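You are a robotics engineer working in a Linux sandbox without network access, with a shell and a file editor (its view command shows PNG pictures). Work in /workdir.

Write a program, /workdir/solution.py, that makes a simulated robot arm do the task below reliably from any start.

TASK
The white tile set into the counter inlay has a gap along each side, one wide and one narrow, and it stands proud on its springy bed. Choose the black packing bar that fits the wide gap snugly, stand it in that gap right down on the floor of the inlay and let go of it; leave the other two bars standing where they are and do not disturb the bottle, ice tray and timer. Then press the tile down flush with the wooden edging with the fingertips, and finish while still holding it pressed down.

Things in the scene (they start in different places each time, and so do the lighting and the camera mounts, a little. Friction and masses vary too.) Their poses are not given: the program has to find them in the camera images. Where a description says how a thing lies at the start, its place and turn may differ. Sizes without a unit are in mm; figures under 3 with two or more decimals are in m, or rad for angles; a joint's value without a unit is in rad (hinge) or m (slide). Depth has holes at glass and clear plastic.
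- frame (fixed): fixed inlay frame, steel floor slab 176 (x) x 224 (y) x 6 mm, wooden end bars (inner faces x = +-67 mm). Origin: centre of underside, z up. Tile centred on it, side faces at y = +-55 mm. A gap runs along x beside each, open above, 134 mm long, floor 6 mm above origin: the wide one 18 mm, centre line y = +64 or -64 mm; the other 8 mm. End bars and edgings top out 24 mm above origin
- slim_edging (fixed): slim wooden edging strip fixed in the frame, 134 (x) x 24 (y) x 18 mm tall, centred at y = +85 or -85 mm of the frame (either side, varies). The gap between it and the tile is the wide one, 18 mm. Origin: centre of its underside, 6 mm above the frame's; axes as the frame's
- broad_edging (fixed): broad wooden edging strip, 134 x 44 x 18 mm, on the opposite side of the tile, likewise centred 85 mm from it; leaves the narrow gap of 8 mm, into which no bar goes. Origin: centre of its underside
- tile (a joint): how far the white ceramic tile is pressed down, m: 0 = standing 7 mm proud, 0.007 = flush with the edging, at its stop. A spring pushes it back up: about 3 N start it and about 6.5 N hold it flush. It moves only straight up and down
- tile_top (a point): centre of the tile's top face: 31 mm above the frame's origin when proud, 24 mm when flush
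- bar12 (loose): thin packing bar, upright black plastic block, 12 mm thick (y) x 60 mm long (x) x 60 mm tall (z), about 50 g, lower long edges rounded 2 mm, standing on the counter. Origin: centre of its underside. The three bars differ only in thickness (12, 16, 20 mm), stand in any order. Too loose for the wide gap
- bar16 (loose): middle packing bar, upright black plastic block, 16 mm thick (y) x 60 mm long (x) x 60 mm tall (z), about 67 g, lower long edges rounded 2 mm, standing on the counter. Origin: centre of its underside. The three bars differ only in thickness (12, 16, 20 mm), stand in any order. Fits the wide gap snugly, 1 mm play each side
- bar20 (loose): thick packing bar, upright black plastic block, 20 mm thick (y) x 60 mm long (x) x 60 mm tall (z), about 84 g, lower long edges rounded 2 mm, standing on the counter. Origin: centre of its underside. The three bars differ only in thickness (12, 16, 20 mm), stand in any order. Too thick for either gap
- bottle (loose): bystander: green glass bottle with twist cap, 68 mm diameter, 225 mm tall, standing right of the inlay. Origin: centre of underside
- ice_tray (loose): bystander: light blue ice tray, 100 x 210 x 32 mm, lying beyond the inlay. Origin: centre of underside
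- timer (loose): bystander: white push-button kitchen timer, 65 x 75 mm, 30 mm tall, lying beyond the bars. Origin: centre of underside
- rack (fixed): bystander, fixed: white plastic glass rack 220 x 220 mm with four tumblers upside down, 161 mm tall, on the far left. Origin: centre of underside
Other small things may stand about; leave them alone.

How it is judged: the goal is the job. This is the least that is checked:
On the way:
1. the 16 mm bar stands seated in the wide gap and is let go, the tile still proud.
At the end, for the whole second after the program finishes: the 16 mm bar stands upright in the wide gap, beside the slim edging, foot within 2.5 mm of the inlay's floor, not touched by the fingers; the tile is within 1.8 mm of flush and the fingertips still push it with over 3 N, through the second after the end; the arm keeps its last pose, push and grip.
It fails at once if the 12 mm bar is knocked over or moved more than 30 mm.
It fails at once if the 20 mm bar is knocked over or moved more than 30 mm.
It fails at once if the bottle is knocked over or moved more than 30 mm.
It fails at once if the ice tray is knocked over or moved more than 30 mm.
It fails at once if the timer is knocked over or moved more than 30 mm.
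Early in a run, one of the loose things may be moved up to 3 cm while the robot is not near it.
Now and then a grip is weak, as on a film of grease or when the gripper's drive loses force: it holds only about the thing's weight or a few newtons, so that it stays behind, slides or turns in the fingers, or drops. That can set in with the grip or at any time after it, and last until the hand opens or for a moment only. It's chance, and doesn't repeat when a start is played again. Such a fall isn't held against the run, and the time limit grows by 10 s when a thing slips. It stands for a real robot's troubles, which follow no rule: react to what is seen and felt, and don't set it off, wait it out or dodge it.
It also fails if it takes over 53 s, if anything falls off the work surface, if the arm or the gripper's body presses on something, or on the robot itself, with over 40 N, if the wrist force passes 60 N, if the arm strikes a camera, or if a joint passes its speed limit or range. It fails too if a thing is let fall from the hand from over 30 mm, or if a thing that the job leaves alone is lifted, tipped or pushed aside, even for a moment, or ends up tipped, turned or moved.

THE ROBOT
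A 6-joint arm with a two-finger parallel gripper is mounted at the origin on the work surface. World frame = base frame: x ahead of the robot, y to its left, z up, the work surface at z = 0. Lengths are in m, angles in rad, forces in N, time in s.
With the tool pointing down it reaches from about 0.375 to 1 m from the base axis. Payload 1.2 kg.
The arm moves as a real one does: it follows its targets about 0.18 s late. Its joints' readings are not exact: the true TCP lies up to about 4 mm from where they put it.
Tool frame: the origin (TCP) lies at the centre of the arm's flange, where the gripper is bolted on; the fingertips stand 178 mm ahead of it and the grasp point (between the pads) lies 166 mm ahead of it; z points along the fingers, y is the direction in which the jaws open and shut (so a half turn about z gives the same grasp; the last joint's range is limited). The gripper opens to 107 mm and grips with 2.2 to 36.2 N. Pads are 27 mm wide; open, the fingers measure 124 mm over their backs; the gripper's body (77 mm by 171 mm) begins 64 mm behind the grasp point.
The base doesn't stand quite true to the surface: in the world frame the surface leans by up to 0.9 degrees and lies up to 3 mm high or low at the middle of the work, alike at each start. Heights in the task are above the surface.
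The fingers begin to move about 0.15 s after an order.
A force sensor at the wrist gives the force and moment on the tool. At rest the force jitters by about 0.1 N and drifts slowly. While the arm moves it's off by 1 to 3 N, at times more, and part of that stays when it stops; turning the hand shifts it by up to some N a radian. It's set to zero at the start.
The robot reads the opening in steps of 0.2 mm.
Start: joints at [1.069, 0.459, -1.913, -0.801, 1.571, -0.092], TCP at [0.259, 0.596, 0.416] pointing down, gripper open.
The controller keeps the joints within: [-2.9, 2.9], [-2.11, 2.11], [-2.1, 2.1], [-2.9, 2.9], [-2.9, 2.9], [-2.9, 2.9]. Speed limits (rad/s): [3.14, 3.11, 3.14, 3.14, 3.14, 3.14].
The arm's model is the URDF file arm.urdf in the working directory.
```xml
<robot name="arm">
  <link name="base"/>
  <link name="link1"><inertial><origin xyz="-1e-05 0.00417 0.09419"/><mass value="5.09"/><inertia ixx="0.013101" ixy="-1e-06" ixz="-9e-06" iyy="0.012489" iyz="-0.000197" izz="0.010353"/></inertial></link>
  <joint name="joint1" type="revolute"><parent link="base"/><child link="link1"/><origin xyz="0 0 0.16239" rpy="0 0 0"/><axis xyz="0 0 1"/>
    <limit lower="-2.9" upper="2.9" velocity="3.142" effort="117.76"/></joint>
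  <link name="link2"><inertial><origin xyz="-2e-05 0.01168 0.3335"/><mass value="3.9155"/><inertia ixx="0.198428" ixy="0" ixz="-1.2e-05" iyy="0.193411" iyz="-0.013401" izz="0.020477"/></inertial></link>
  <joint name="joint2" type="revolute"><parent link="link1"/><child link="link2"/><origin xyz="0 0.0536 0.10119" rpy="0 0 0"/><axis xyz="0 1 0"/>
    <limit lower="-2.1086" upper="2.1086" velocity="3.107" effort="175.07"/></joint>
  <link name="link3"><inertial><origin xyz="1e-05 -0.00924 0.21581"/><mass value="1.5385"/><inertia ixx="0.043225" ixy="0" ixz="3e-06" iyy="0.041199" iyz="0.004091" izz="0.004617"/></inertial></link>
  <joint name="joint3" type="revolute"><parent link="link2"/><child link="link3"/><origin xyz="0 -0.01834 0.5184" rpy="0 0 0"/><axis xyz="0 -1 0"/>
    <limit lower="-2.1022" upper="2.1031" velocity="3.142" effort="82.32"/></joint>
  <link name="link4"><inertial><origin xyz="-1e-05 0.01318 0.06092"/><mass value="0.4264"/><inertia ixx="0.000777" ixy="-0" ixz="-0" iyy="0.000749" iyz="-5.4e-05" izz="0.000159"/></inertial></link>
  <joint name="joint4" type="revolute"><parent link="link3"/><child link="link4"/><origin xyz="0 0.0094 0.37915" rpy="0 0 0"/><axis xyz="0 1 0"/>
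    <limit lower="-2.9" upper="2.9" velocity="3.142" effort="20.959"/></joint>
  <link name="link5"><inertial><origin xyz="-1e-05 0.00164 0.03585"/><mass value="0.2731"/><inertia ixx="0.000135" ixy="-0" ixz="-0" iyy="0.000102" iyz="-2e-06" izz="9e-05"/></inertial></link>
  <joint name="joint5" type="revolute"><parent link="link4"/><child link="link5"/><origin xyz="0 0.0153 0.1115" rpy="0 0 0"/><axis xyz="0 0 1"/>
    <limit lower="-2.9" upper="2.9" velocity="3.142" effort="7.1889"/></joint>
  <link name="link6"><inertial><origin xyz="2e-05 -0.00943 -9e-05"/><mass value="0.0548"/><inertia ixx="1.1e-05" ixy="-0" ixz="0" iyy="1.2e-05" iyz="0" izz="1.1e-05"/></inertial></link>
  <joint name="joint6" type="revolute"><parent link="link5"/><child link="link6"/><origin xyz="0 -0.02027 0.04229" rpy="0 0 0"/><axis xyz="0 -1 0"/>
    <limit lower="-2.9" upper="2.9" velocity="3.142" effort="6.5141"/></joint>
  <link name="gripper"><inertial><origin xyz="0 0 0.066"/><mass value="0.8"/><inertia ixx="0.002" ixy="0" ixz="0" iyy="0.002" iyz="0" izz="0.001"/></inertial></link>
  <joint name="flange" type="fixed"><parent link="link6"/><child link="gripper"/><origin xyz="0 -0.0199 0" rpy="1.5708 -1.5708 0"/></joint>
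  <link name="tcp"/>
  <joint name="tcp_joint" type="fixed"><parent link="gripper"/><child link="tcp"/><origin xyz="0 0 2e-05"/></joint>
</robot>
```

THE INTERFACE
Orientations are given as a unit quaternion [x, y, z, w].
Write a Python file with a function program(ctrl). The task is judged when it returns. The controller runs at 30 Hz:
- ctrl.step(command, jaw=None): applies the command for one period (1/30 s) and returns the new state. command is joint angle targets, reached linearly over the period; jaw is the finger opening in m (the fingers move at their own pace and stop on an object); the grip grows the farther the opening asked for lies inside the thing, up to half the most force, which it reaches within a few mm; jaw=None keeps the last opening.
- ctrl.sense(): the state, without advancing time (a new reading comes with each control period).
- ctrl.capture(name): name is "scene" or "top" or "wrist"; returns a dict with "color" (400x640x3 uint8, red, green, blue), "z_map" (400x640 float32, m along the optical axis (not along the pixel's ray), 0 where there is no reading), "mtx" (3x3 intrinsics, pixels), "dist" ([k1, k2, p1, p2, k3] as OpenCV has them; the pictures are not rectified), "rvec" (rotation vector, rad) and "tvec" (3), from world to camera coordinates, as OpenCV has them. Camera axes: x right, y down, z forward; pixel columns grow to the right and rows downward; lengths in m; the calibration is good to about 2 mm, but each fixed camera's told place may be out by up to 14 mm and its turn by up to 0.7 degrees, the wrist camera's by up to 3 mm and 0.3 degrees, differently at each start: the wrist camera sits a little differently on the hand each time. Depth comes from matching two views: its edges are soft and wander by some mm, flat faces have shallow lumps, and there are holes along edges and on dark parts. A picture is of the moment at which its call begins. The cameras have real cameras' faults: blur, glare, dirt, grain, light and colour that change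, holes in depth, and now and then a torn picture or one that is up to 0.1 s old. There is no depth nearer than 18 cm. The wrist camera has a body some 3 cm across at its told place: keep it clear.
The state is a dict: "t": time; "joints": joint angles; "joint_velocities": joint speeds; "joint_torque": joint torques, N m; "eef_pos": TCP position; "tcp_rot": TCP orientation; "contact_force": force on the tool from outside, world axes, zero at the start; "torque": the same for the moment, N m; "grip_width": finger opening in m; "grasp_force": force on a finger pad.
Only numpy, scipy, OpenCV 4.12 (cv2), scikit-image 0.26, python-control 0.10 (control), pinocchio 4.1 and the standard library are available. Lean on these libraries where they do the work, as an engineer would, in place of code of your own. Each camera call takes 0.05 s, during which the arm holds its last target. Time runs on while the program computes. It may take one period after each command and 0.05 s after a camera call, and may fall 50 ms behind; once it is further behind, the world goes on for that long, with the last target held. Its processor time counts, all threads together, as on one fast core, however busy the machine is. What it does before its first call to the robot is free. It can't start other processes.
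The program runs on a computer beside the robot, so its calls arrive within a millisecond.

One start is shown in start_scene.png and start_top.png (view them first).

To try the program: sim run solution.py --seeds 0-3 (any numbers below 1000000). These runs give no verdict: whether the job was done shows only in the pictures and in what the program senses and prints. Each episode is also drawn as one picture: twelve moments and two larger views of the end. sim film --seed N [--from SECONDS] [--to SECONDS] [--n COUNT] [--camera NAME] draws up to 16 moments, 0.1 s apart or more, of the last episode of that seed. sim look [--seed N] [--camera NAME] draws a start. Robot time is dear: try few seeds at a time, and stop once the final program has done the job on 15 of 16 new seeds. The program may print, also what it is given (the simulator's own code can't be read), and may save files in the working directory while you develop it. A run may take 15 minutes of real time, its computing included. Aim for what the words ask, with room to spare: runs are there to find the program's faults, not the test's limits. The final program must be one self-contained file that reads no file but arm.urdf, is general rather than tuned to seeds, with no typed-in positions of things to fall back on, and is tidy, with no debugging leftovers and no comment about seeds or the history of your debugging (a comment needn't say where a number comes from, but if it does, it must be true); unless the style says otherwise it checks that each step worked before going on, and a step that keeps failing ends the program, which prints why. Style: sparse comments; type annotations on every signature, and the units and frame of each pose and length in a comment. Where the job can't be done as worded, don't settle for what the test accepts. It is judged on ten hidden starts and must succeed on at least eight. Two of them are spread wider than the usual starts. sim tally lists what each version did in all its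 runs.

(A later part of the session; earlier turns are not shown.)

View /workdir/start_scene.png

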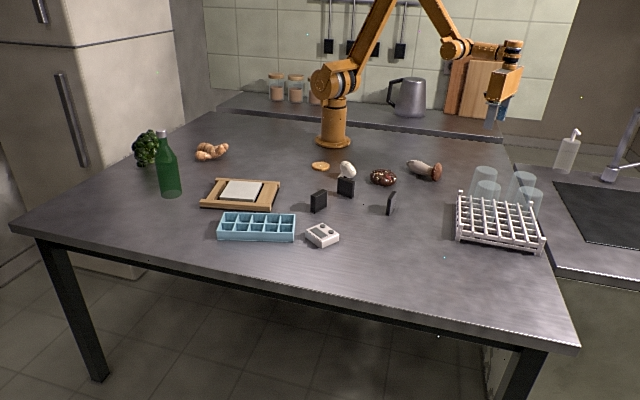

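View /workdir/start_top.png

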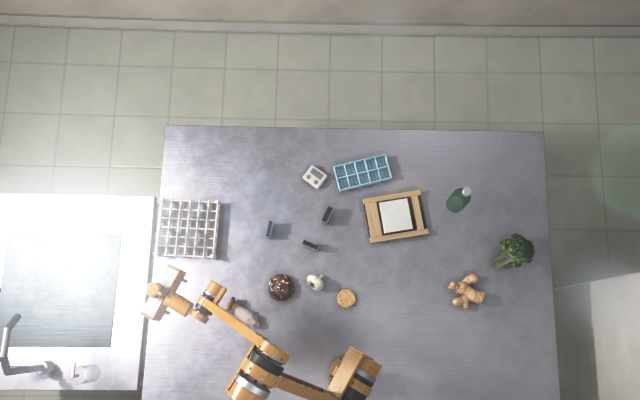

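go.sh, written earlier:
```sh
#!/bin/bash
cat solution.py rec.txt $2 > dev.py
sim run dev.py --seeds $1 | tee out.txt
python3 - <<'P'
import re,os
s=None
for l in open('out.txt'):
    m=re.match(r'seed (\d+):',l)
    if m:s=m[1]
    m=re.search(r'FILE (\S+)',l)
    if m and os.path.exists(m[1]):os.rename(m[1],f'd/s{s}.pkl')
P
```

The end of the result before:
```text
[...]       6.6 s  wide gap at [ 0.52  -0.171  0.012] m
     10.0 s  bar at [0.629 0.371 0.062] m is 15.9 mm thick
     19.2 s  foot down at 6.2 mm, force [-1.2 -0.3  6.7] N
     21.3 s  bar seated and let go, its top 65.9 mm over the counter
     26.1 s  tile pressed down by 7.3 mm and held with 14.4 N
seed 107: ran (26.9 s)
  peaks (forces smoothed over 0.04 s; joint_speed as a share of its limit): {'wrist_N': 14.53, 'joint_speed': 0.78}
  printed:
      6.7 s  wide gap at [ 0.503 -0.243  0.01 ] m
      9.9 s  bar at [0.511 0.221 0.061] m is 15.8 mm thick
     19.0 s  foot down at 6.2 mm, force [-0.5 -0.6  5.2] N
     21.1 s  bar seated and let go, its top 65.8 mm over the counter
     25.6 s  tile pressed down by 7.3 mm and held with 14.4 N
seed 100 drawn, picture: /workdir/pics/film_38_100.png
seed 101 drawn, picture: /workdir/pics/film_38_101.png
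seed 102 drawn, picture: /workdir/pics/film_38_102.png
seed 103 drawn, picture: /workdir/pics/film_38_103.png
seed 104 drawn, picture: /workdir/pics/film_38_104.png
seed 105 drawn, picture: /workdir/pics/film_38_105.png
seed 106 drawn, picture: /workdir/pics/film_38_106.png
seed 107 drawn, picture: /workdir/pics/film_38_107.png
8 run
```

```bash
cd /workdir; sim run solution.py --seeds 108-115 | tee f2.txt
```

```text
seed 108: ran (26.57 s)
  peaks (forces smoothed over 0.04 s; joint_speed as a share of its limit): {'wrist_N': 13.34, 'joint_speed': 0.78}
  printed:
      6.8 s  wide gap at [ 0.624 -0.069  0.008] m
      9.9 s  bar at [0.593 0.296 0.06 ] m is 16.0 mm thick
     18.8 s  foot down at 6.3 mm, force [ 0.4 -0.   5. ] N
     20.8 s  bar seated and let go, its top 66.1 mm over the counter
     25.3 s  tile pressed down by 7.2 mm and held with 13.5 N
seed 109: ran (26.9 s)
  peaks (forces smoothed over 0.04 s; joint_speed as a share of its limit): {'wrist_N': 16.88, 'joint_speed': 0.78}
  printed:
      6.7 s  wide gap at [ 0.432 -0.049  0.01 ] m
     10.2 s  bar at [0.63  0.012 0.063] m is 15.4 mm thick
     18.9 s  foot down at 6.0 mm, force [ 0.8 -0.1  5.1] N
     20.9 s  bar seated and let go, its top 65.8 mm over the counter
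     25.6 s  tile pressed down by 7.2 mm and held with 17.1 N
seed 110: ran (27.47 s)
  peaks (forces smoothed over 0.04 s; joint_speed as a share of its limit): {'wrist_N': 13.31, 'joint_speed': 0.78}
  printed:
      6.9 s  wide gap at [ 0.633 -0.32   0.013] m
     10.1 s  bar at [ 0.562 -0.008  0.065] m is 15.9 mm thick
     18.4 s  foot down at 6.1 mm, force [-1.1 -0.1  5.6] N
     20.8 s  bar seated and let go, its top 65.8 mm over the counter
     26.2 s  tile pressed down by 7.2 mm and held with 13.1 N
seed 111: ran (28.83 s)
  peaks (forces smoothed over 0.04 s; joint_speed as a share of its limit): {'wrist_N': 14.79, 'joint_speed': 0.79}
  printed:
      6.6 s  wide gap at [ 0.475 -0.073  0.01 ] m
     10.0 s  bar at [0.57  0.152 0.062] m is 16.0 mm thick
     20.9 s  foot down at 6.8 mm, force [-1.  -0.7  5.7] N
     22.9 s  bar seated and let go, its top 66.0 mm over the counter
     27.5 s  tile pressed down by 7.2 mm and held with 14.7 N
seed 112: ran (27.6 s)
  peaks (forces smoothed over 0.04 s; joint_speed as a share of its limit): {'wrist_N': 14.96, 'joint_speed': 0.78}
  printed:
      6.6 s  wide gap at [ 0.464 -0.199  0.011] m
     10.2 s  bar at [0.624 0.33  0.061] m is 15.9 mm thick
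     19.6 s  foot down at 6.3 mm, force [ 1.3 -0.8  6.6] N
     21.7 s  bar seated and let go, its top 66.0 mm over the counter
     26.3 s  tile pressed down by 7.3 mm and held with 15.0 N
seed 113: ran (25.93 s)
  peaks (forces smoothed over 0.04 s; joint_speed as a share of its limit): {'wrist_N': 13.22, 'joint_speed': 0.77}
  printed:
      6.7 s  wide gap at [ 0.55  -0.153  0.008] m
      9.9 s  bar at [0.52  0.267 0.06 ] m is 15.8 mm thick
     18.2 s  foot down at 11.9 mm, force [-2.7 -1.1 13.4] N
     20.2 s  bar seated and let go, its top 66.0 mm over the counter
     24.6 s  tile pressed down by 7.2 mm and held with 13.2 N
seed 114: ran (25.7 s)
  peaks (forces smoothed over 0.04 s; joint_speed as a share of its limit): {'wrist_N': 14.33, 'joint_speed': 0.78}
  printed:
      6.6 s  wide gap at [ 0.549 -0.022  0.008] m
      9.7 s  bar at [0.493 0.056 0.061] m is 15.9 mm thick
     17.9 s  foot down at 3.3 mm, force [-0.3  0.   1.2] N
     19.9 s  bar seated and let go, its top 65.9 mm over the counter
     24.4 s  tile pressed down by 7.3 mm and held with 14.3 N
seed 115: ran (29.2 s)
  peaks (forces smoothed over 0.04 s; joint_speed as a share of its limit): {'wrist_N': 12.4, 'joint_speed': 0.78}
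  printed:
      6.8 s  wide gap at [ 0.611 -0.143  0.005] m
     10.3 s  bar at [0.476 0.326 0.058] m is 15.6 mm thick
     21.7 s  foot down at 6.7 mm, force [0.2 0.1 5. ] N
     23.8 s  bar seated and let go, its top 66.2 mm over the counter
     27.9 s  tile pressed down by 7.2 mm and held with 12.4 N
seed 108 drawn, picture: /workdir/pics/film_46_108.png
seed 109 drawn, picture: /workdir/pics/film_46_109.png
seed 110 drawn, picture: /workdir/pics/film_46_110.png
seed 111 drawn, picture: /workdir/pics/film_46_111.png
seed 112 drawn, picture: /workdir/pics/film_46_112.png
seed 113 drawn, picture: /workdir/pics/film_46_113.png
seed 114 drawn, picture: /workdir/pics/film_46_114.png
seed 115 drawn, picture: /workdir/pics/film_46_115.png
8 run
```

```bash
cd /workdir; python3 - <<'E'
import cv2,numpy as np,glob
A=[];B=[]
for s in range(100,116):
    im=cv2.imread(glob.glob(f'pics/film_*_{s}.png')[0])
    w=cv2.resize(im[675:,:600],(240,180));t=cv2.resize(im[770:1070,680:1140],(276,180));x=np.hstack([w,t]);cv2.putText(x,str(s),(5,170),0,.6,(0,255,255),2);A.append(x)
    a=im[55:165,620:880];b=im[505:615,920:1180]
    d=np.clip(cv2.absdiff(a,b).astype(int)*4,0,255).astype(np.uint8);x=cv2.resize(np.vstack([b,d]),None,fx=1.9,fy=1.9);cv2.putText(x,str(s),(5,20),0,.6,(0,255,255),2);B.append(x)
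g=lambda I:np.vstack([np.hstack(I[i:i+4]) for i in range(0,16,4)])
cv2.imwrite('m.png',g(A));cv2.imwrite('p.png',g(B))
E
sim tally | tail -8; sim film --seed 113 --from 12.2 --to 19 --n 16 --camera wrist
```

View /workdir/m.png

View /workdir/p.png

```text
version 5, dev.py: 3 runs, on seeds 1-3; peak wrist force 16 N, highest fall 0 mm, largest shift of a thing to be left alone 0 mm
version 6, dev.py: 4 runs, on seeds 4-7; peak wrist force 17 N, highest fall 55 mm, largest shift of a thing to be left alone 0 mm
version 7, dev.py: 6 runs, on seeds 8-13; peak wrist force 14 N, highest fall 0 mm, largest shift of a thing to be left alone 0 mm
version 8, dev.py: 3 runs, on seeds 8,10,12; peak wrist force 13 N, highest fall 64 mm, largest shift of a thing to be left alone 89 mm
version 9, dev.py: 1 runs, on seeds 11; peak wrist force 13 N, highest fall 4 mm, largest shift of a thing to be left alone 0 mm
version 10, dev.py: 2 runs, on seeds 12-13; peak wrist force 13 N, highest fall 0 mm, largest shift of a thing to be left alone 0 mm
version 11, dev.py: 1 runs, on seeds 4; peak wrist force 14 N, highest fall 0 mm, largest shift of a thing to be left alone 0 mm
version 12, solution.py as it stands: 16 runs, on seeds 100-115; peak wrist force 17 N, highest fall 0 mm, largest shift of a thing to be left alone 0 mm
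picture: /workdir/pics/part_2_113.png
```

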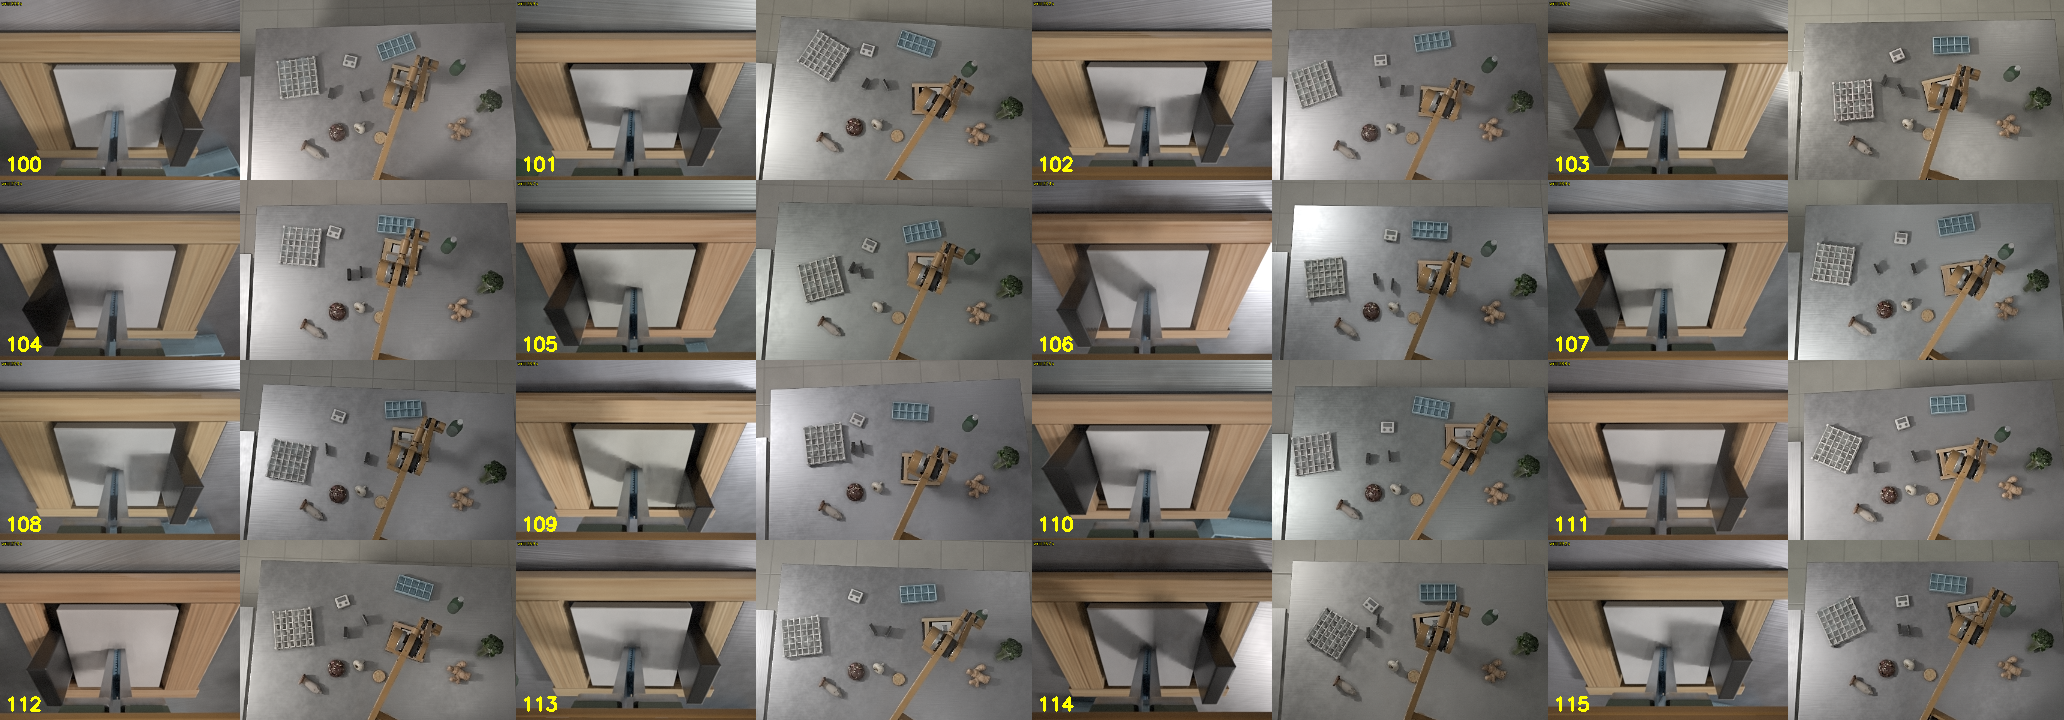

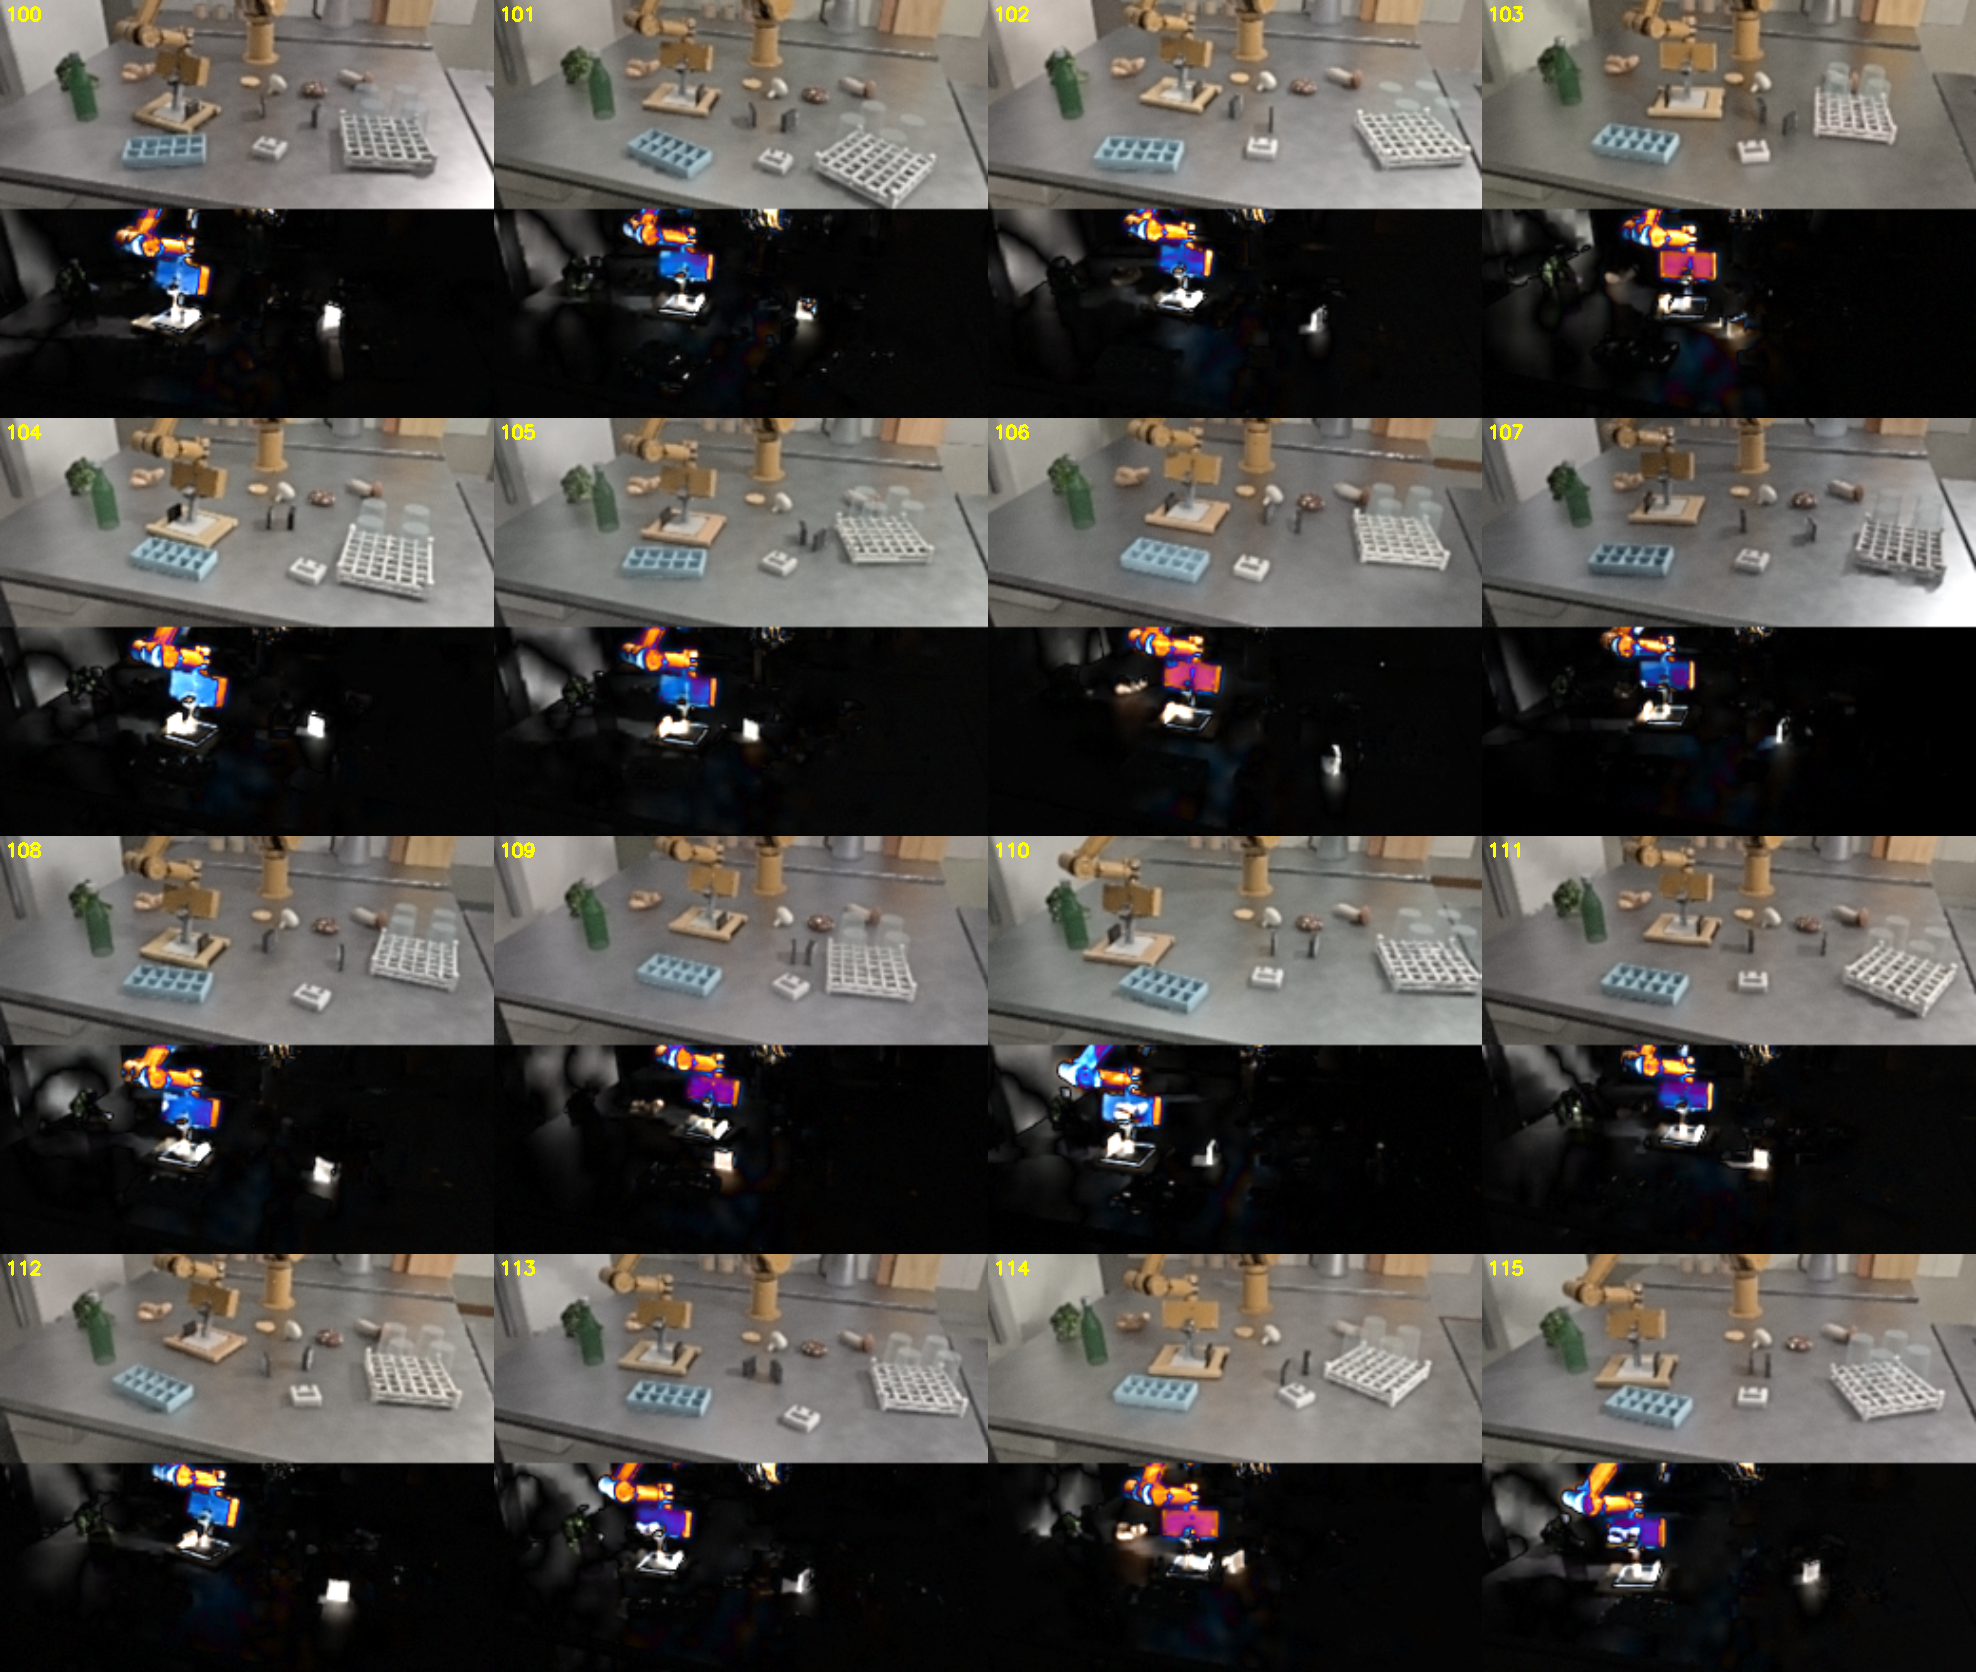

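```bash
cd /workdir; python3 - <<'E'
import cv2,numpy as np
R=[]
for s in (8,10,12):
    im=cv2.imread(f'pics/film_26_{s}.png');T=[im[y*225+65:y*225+160,x*300+110:x*300+240] for y in range(3) for x in range(4)]
    R+= [np.hstack(T[:6]),np.hstack(T[6:])]
cv2.imwrite('m.png',cv2.resize(np.vstack(R),None,fx=2.5,fy=2.5,interpolation=cv2.INTER_CUBIC))
E
```

View /workdir/m.png

View /workdir/pics/part_2_113.png

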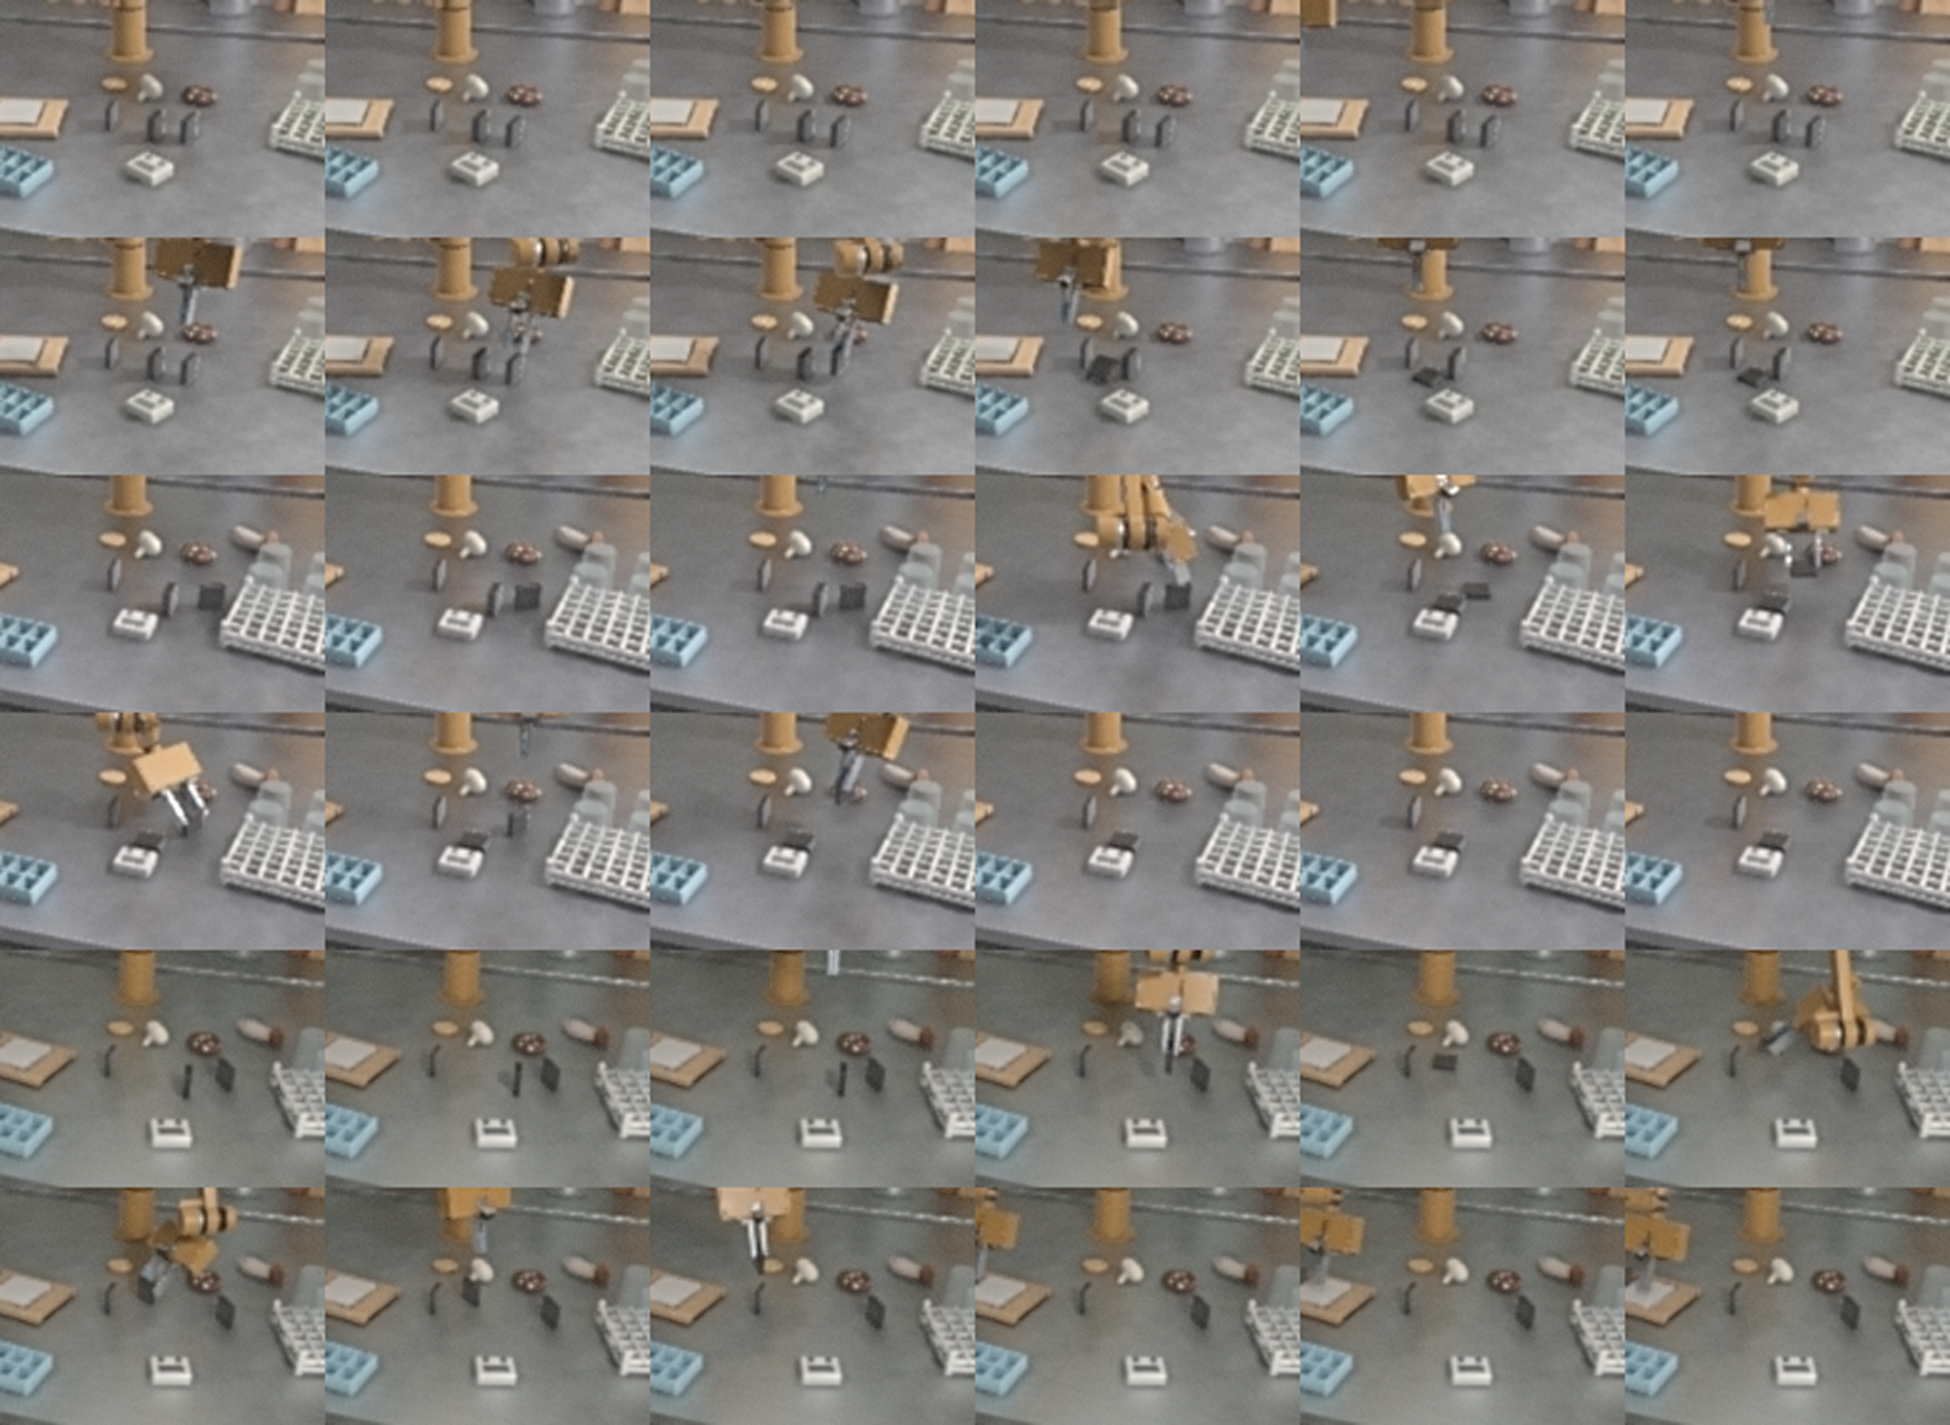

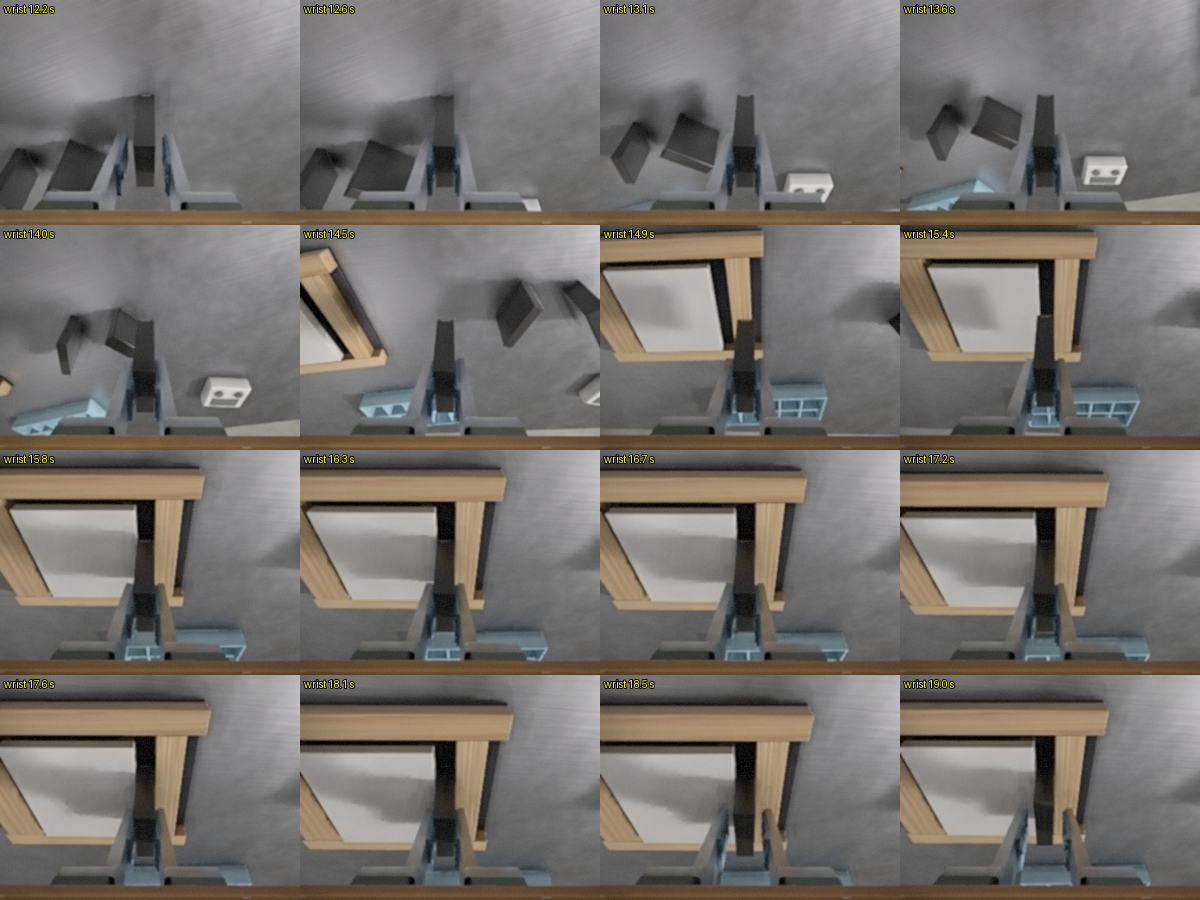

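```bash
cd /workdir; rm -rf d __pycache__ an.py an2.py cal.py chk.py dev.py ed.py fb.py p0.py p1.py p2.py rk.py rp.py sh.py sweep.py v.py z.py go.sh rec.txt hook_drop.txt h[1-4].txt out.txt f[12].txt [ab][01].png m.png p.png; ls; grep -n "print(" solution.py; sim tally | tail -1
```

```text
arm.urdf
pics
solution.py
start_scene.png
start_top.png
427:    def footprint(self) -> Array:
439:    def footprint(self) -> Array:
752:        print(f"{self.arm.state['t']:5.1f} s  {text}")
845:        self.terrain.erase(bar.footprint(), bar.top[2] - BAR_SIZE)
911:        self.terrain.erase(bar.footprint(), counter_z)
1004:        print(f"Stopped: {failure}.")
version 12, solution.py as it stands: 16 runs, on seeds 100-115; peak wrist force 17 N, highest fall 0 mm, largest shift of a thing to be left alone 0 mm
```

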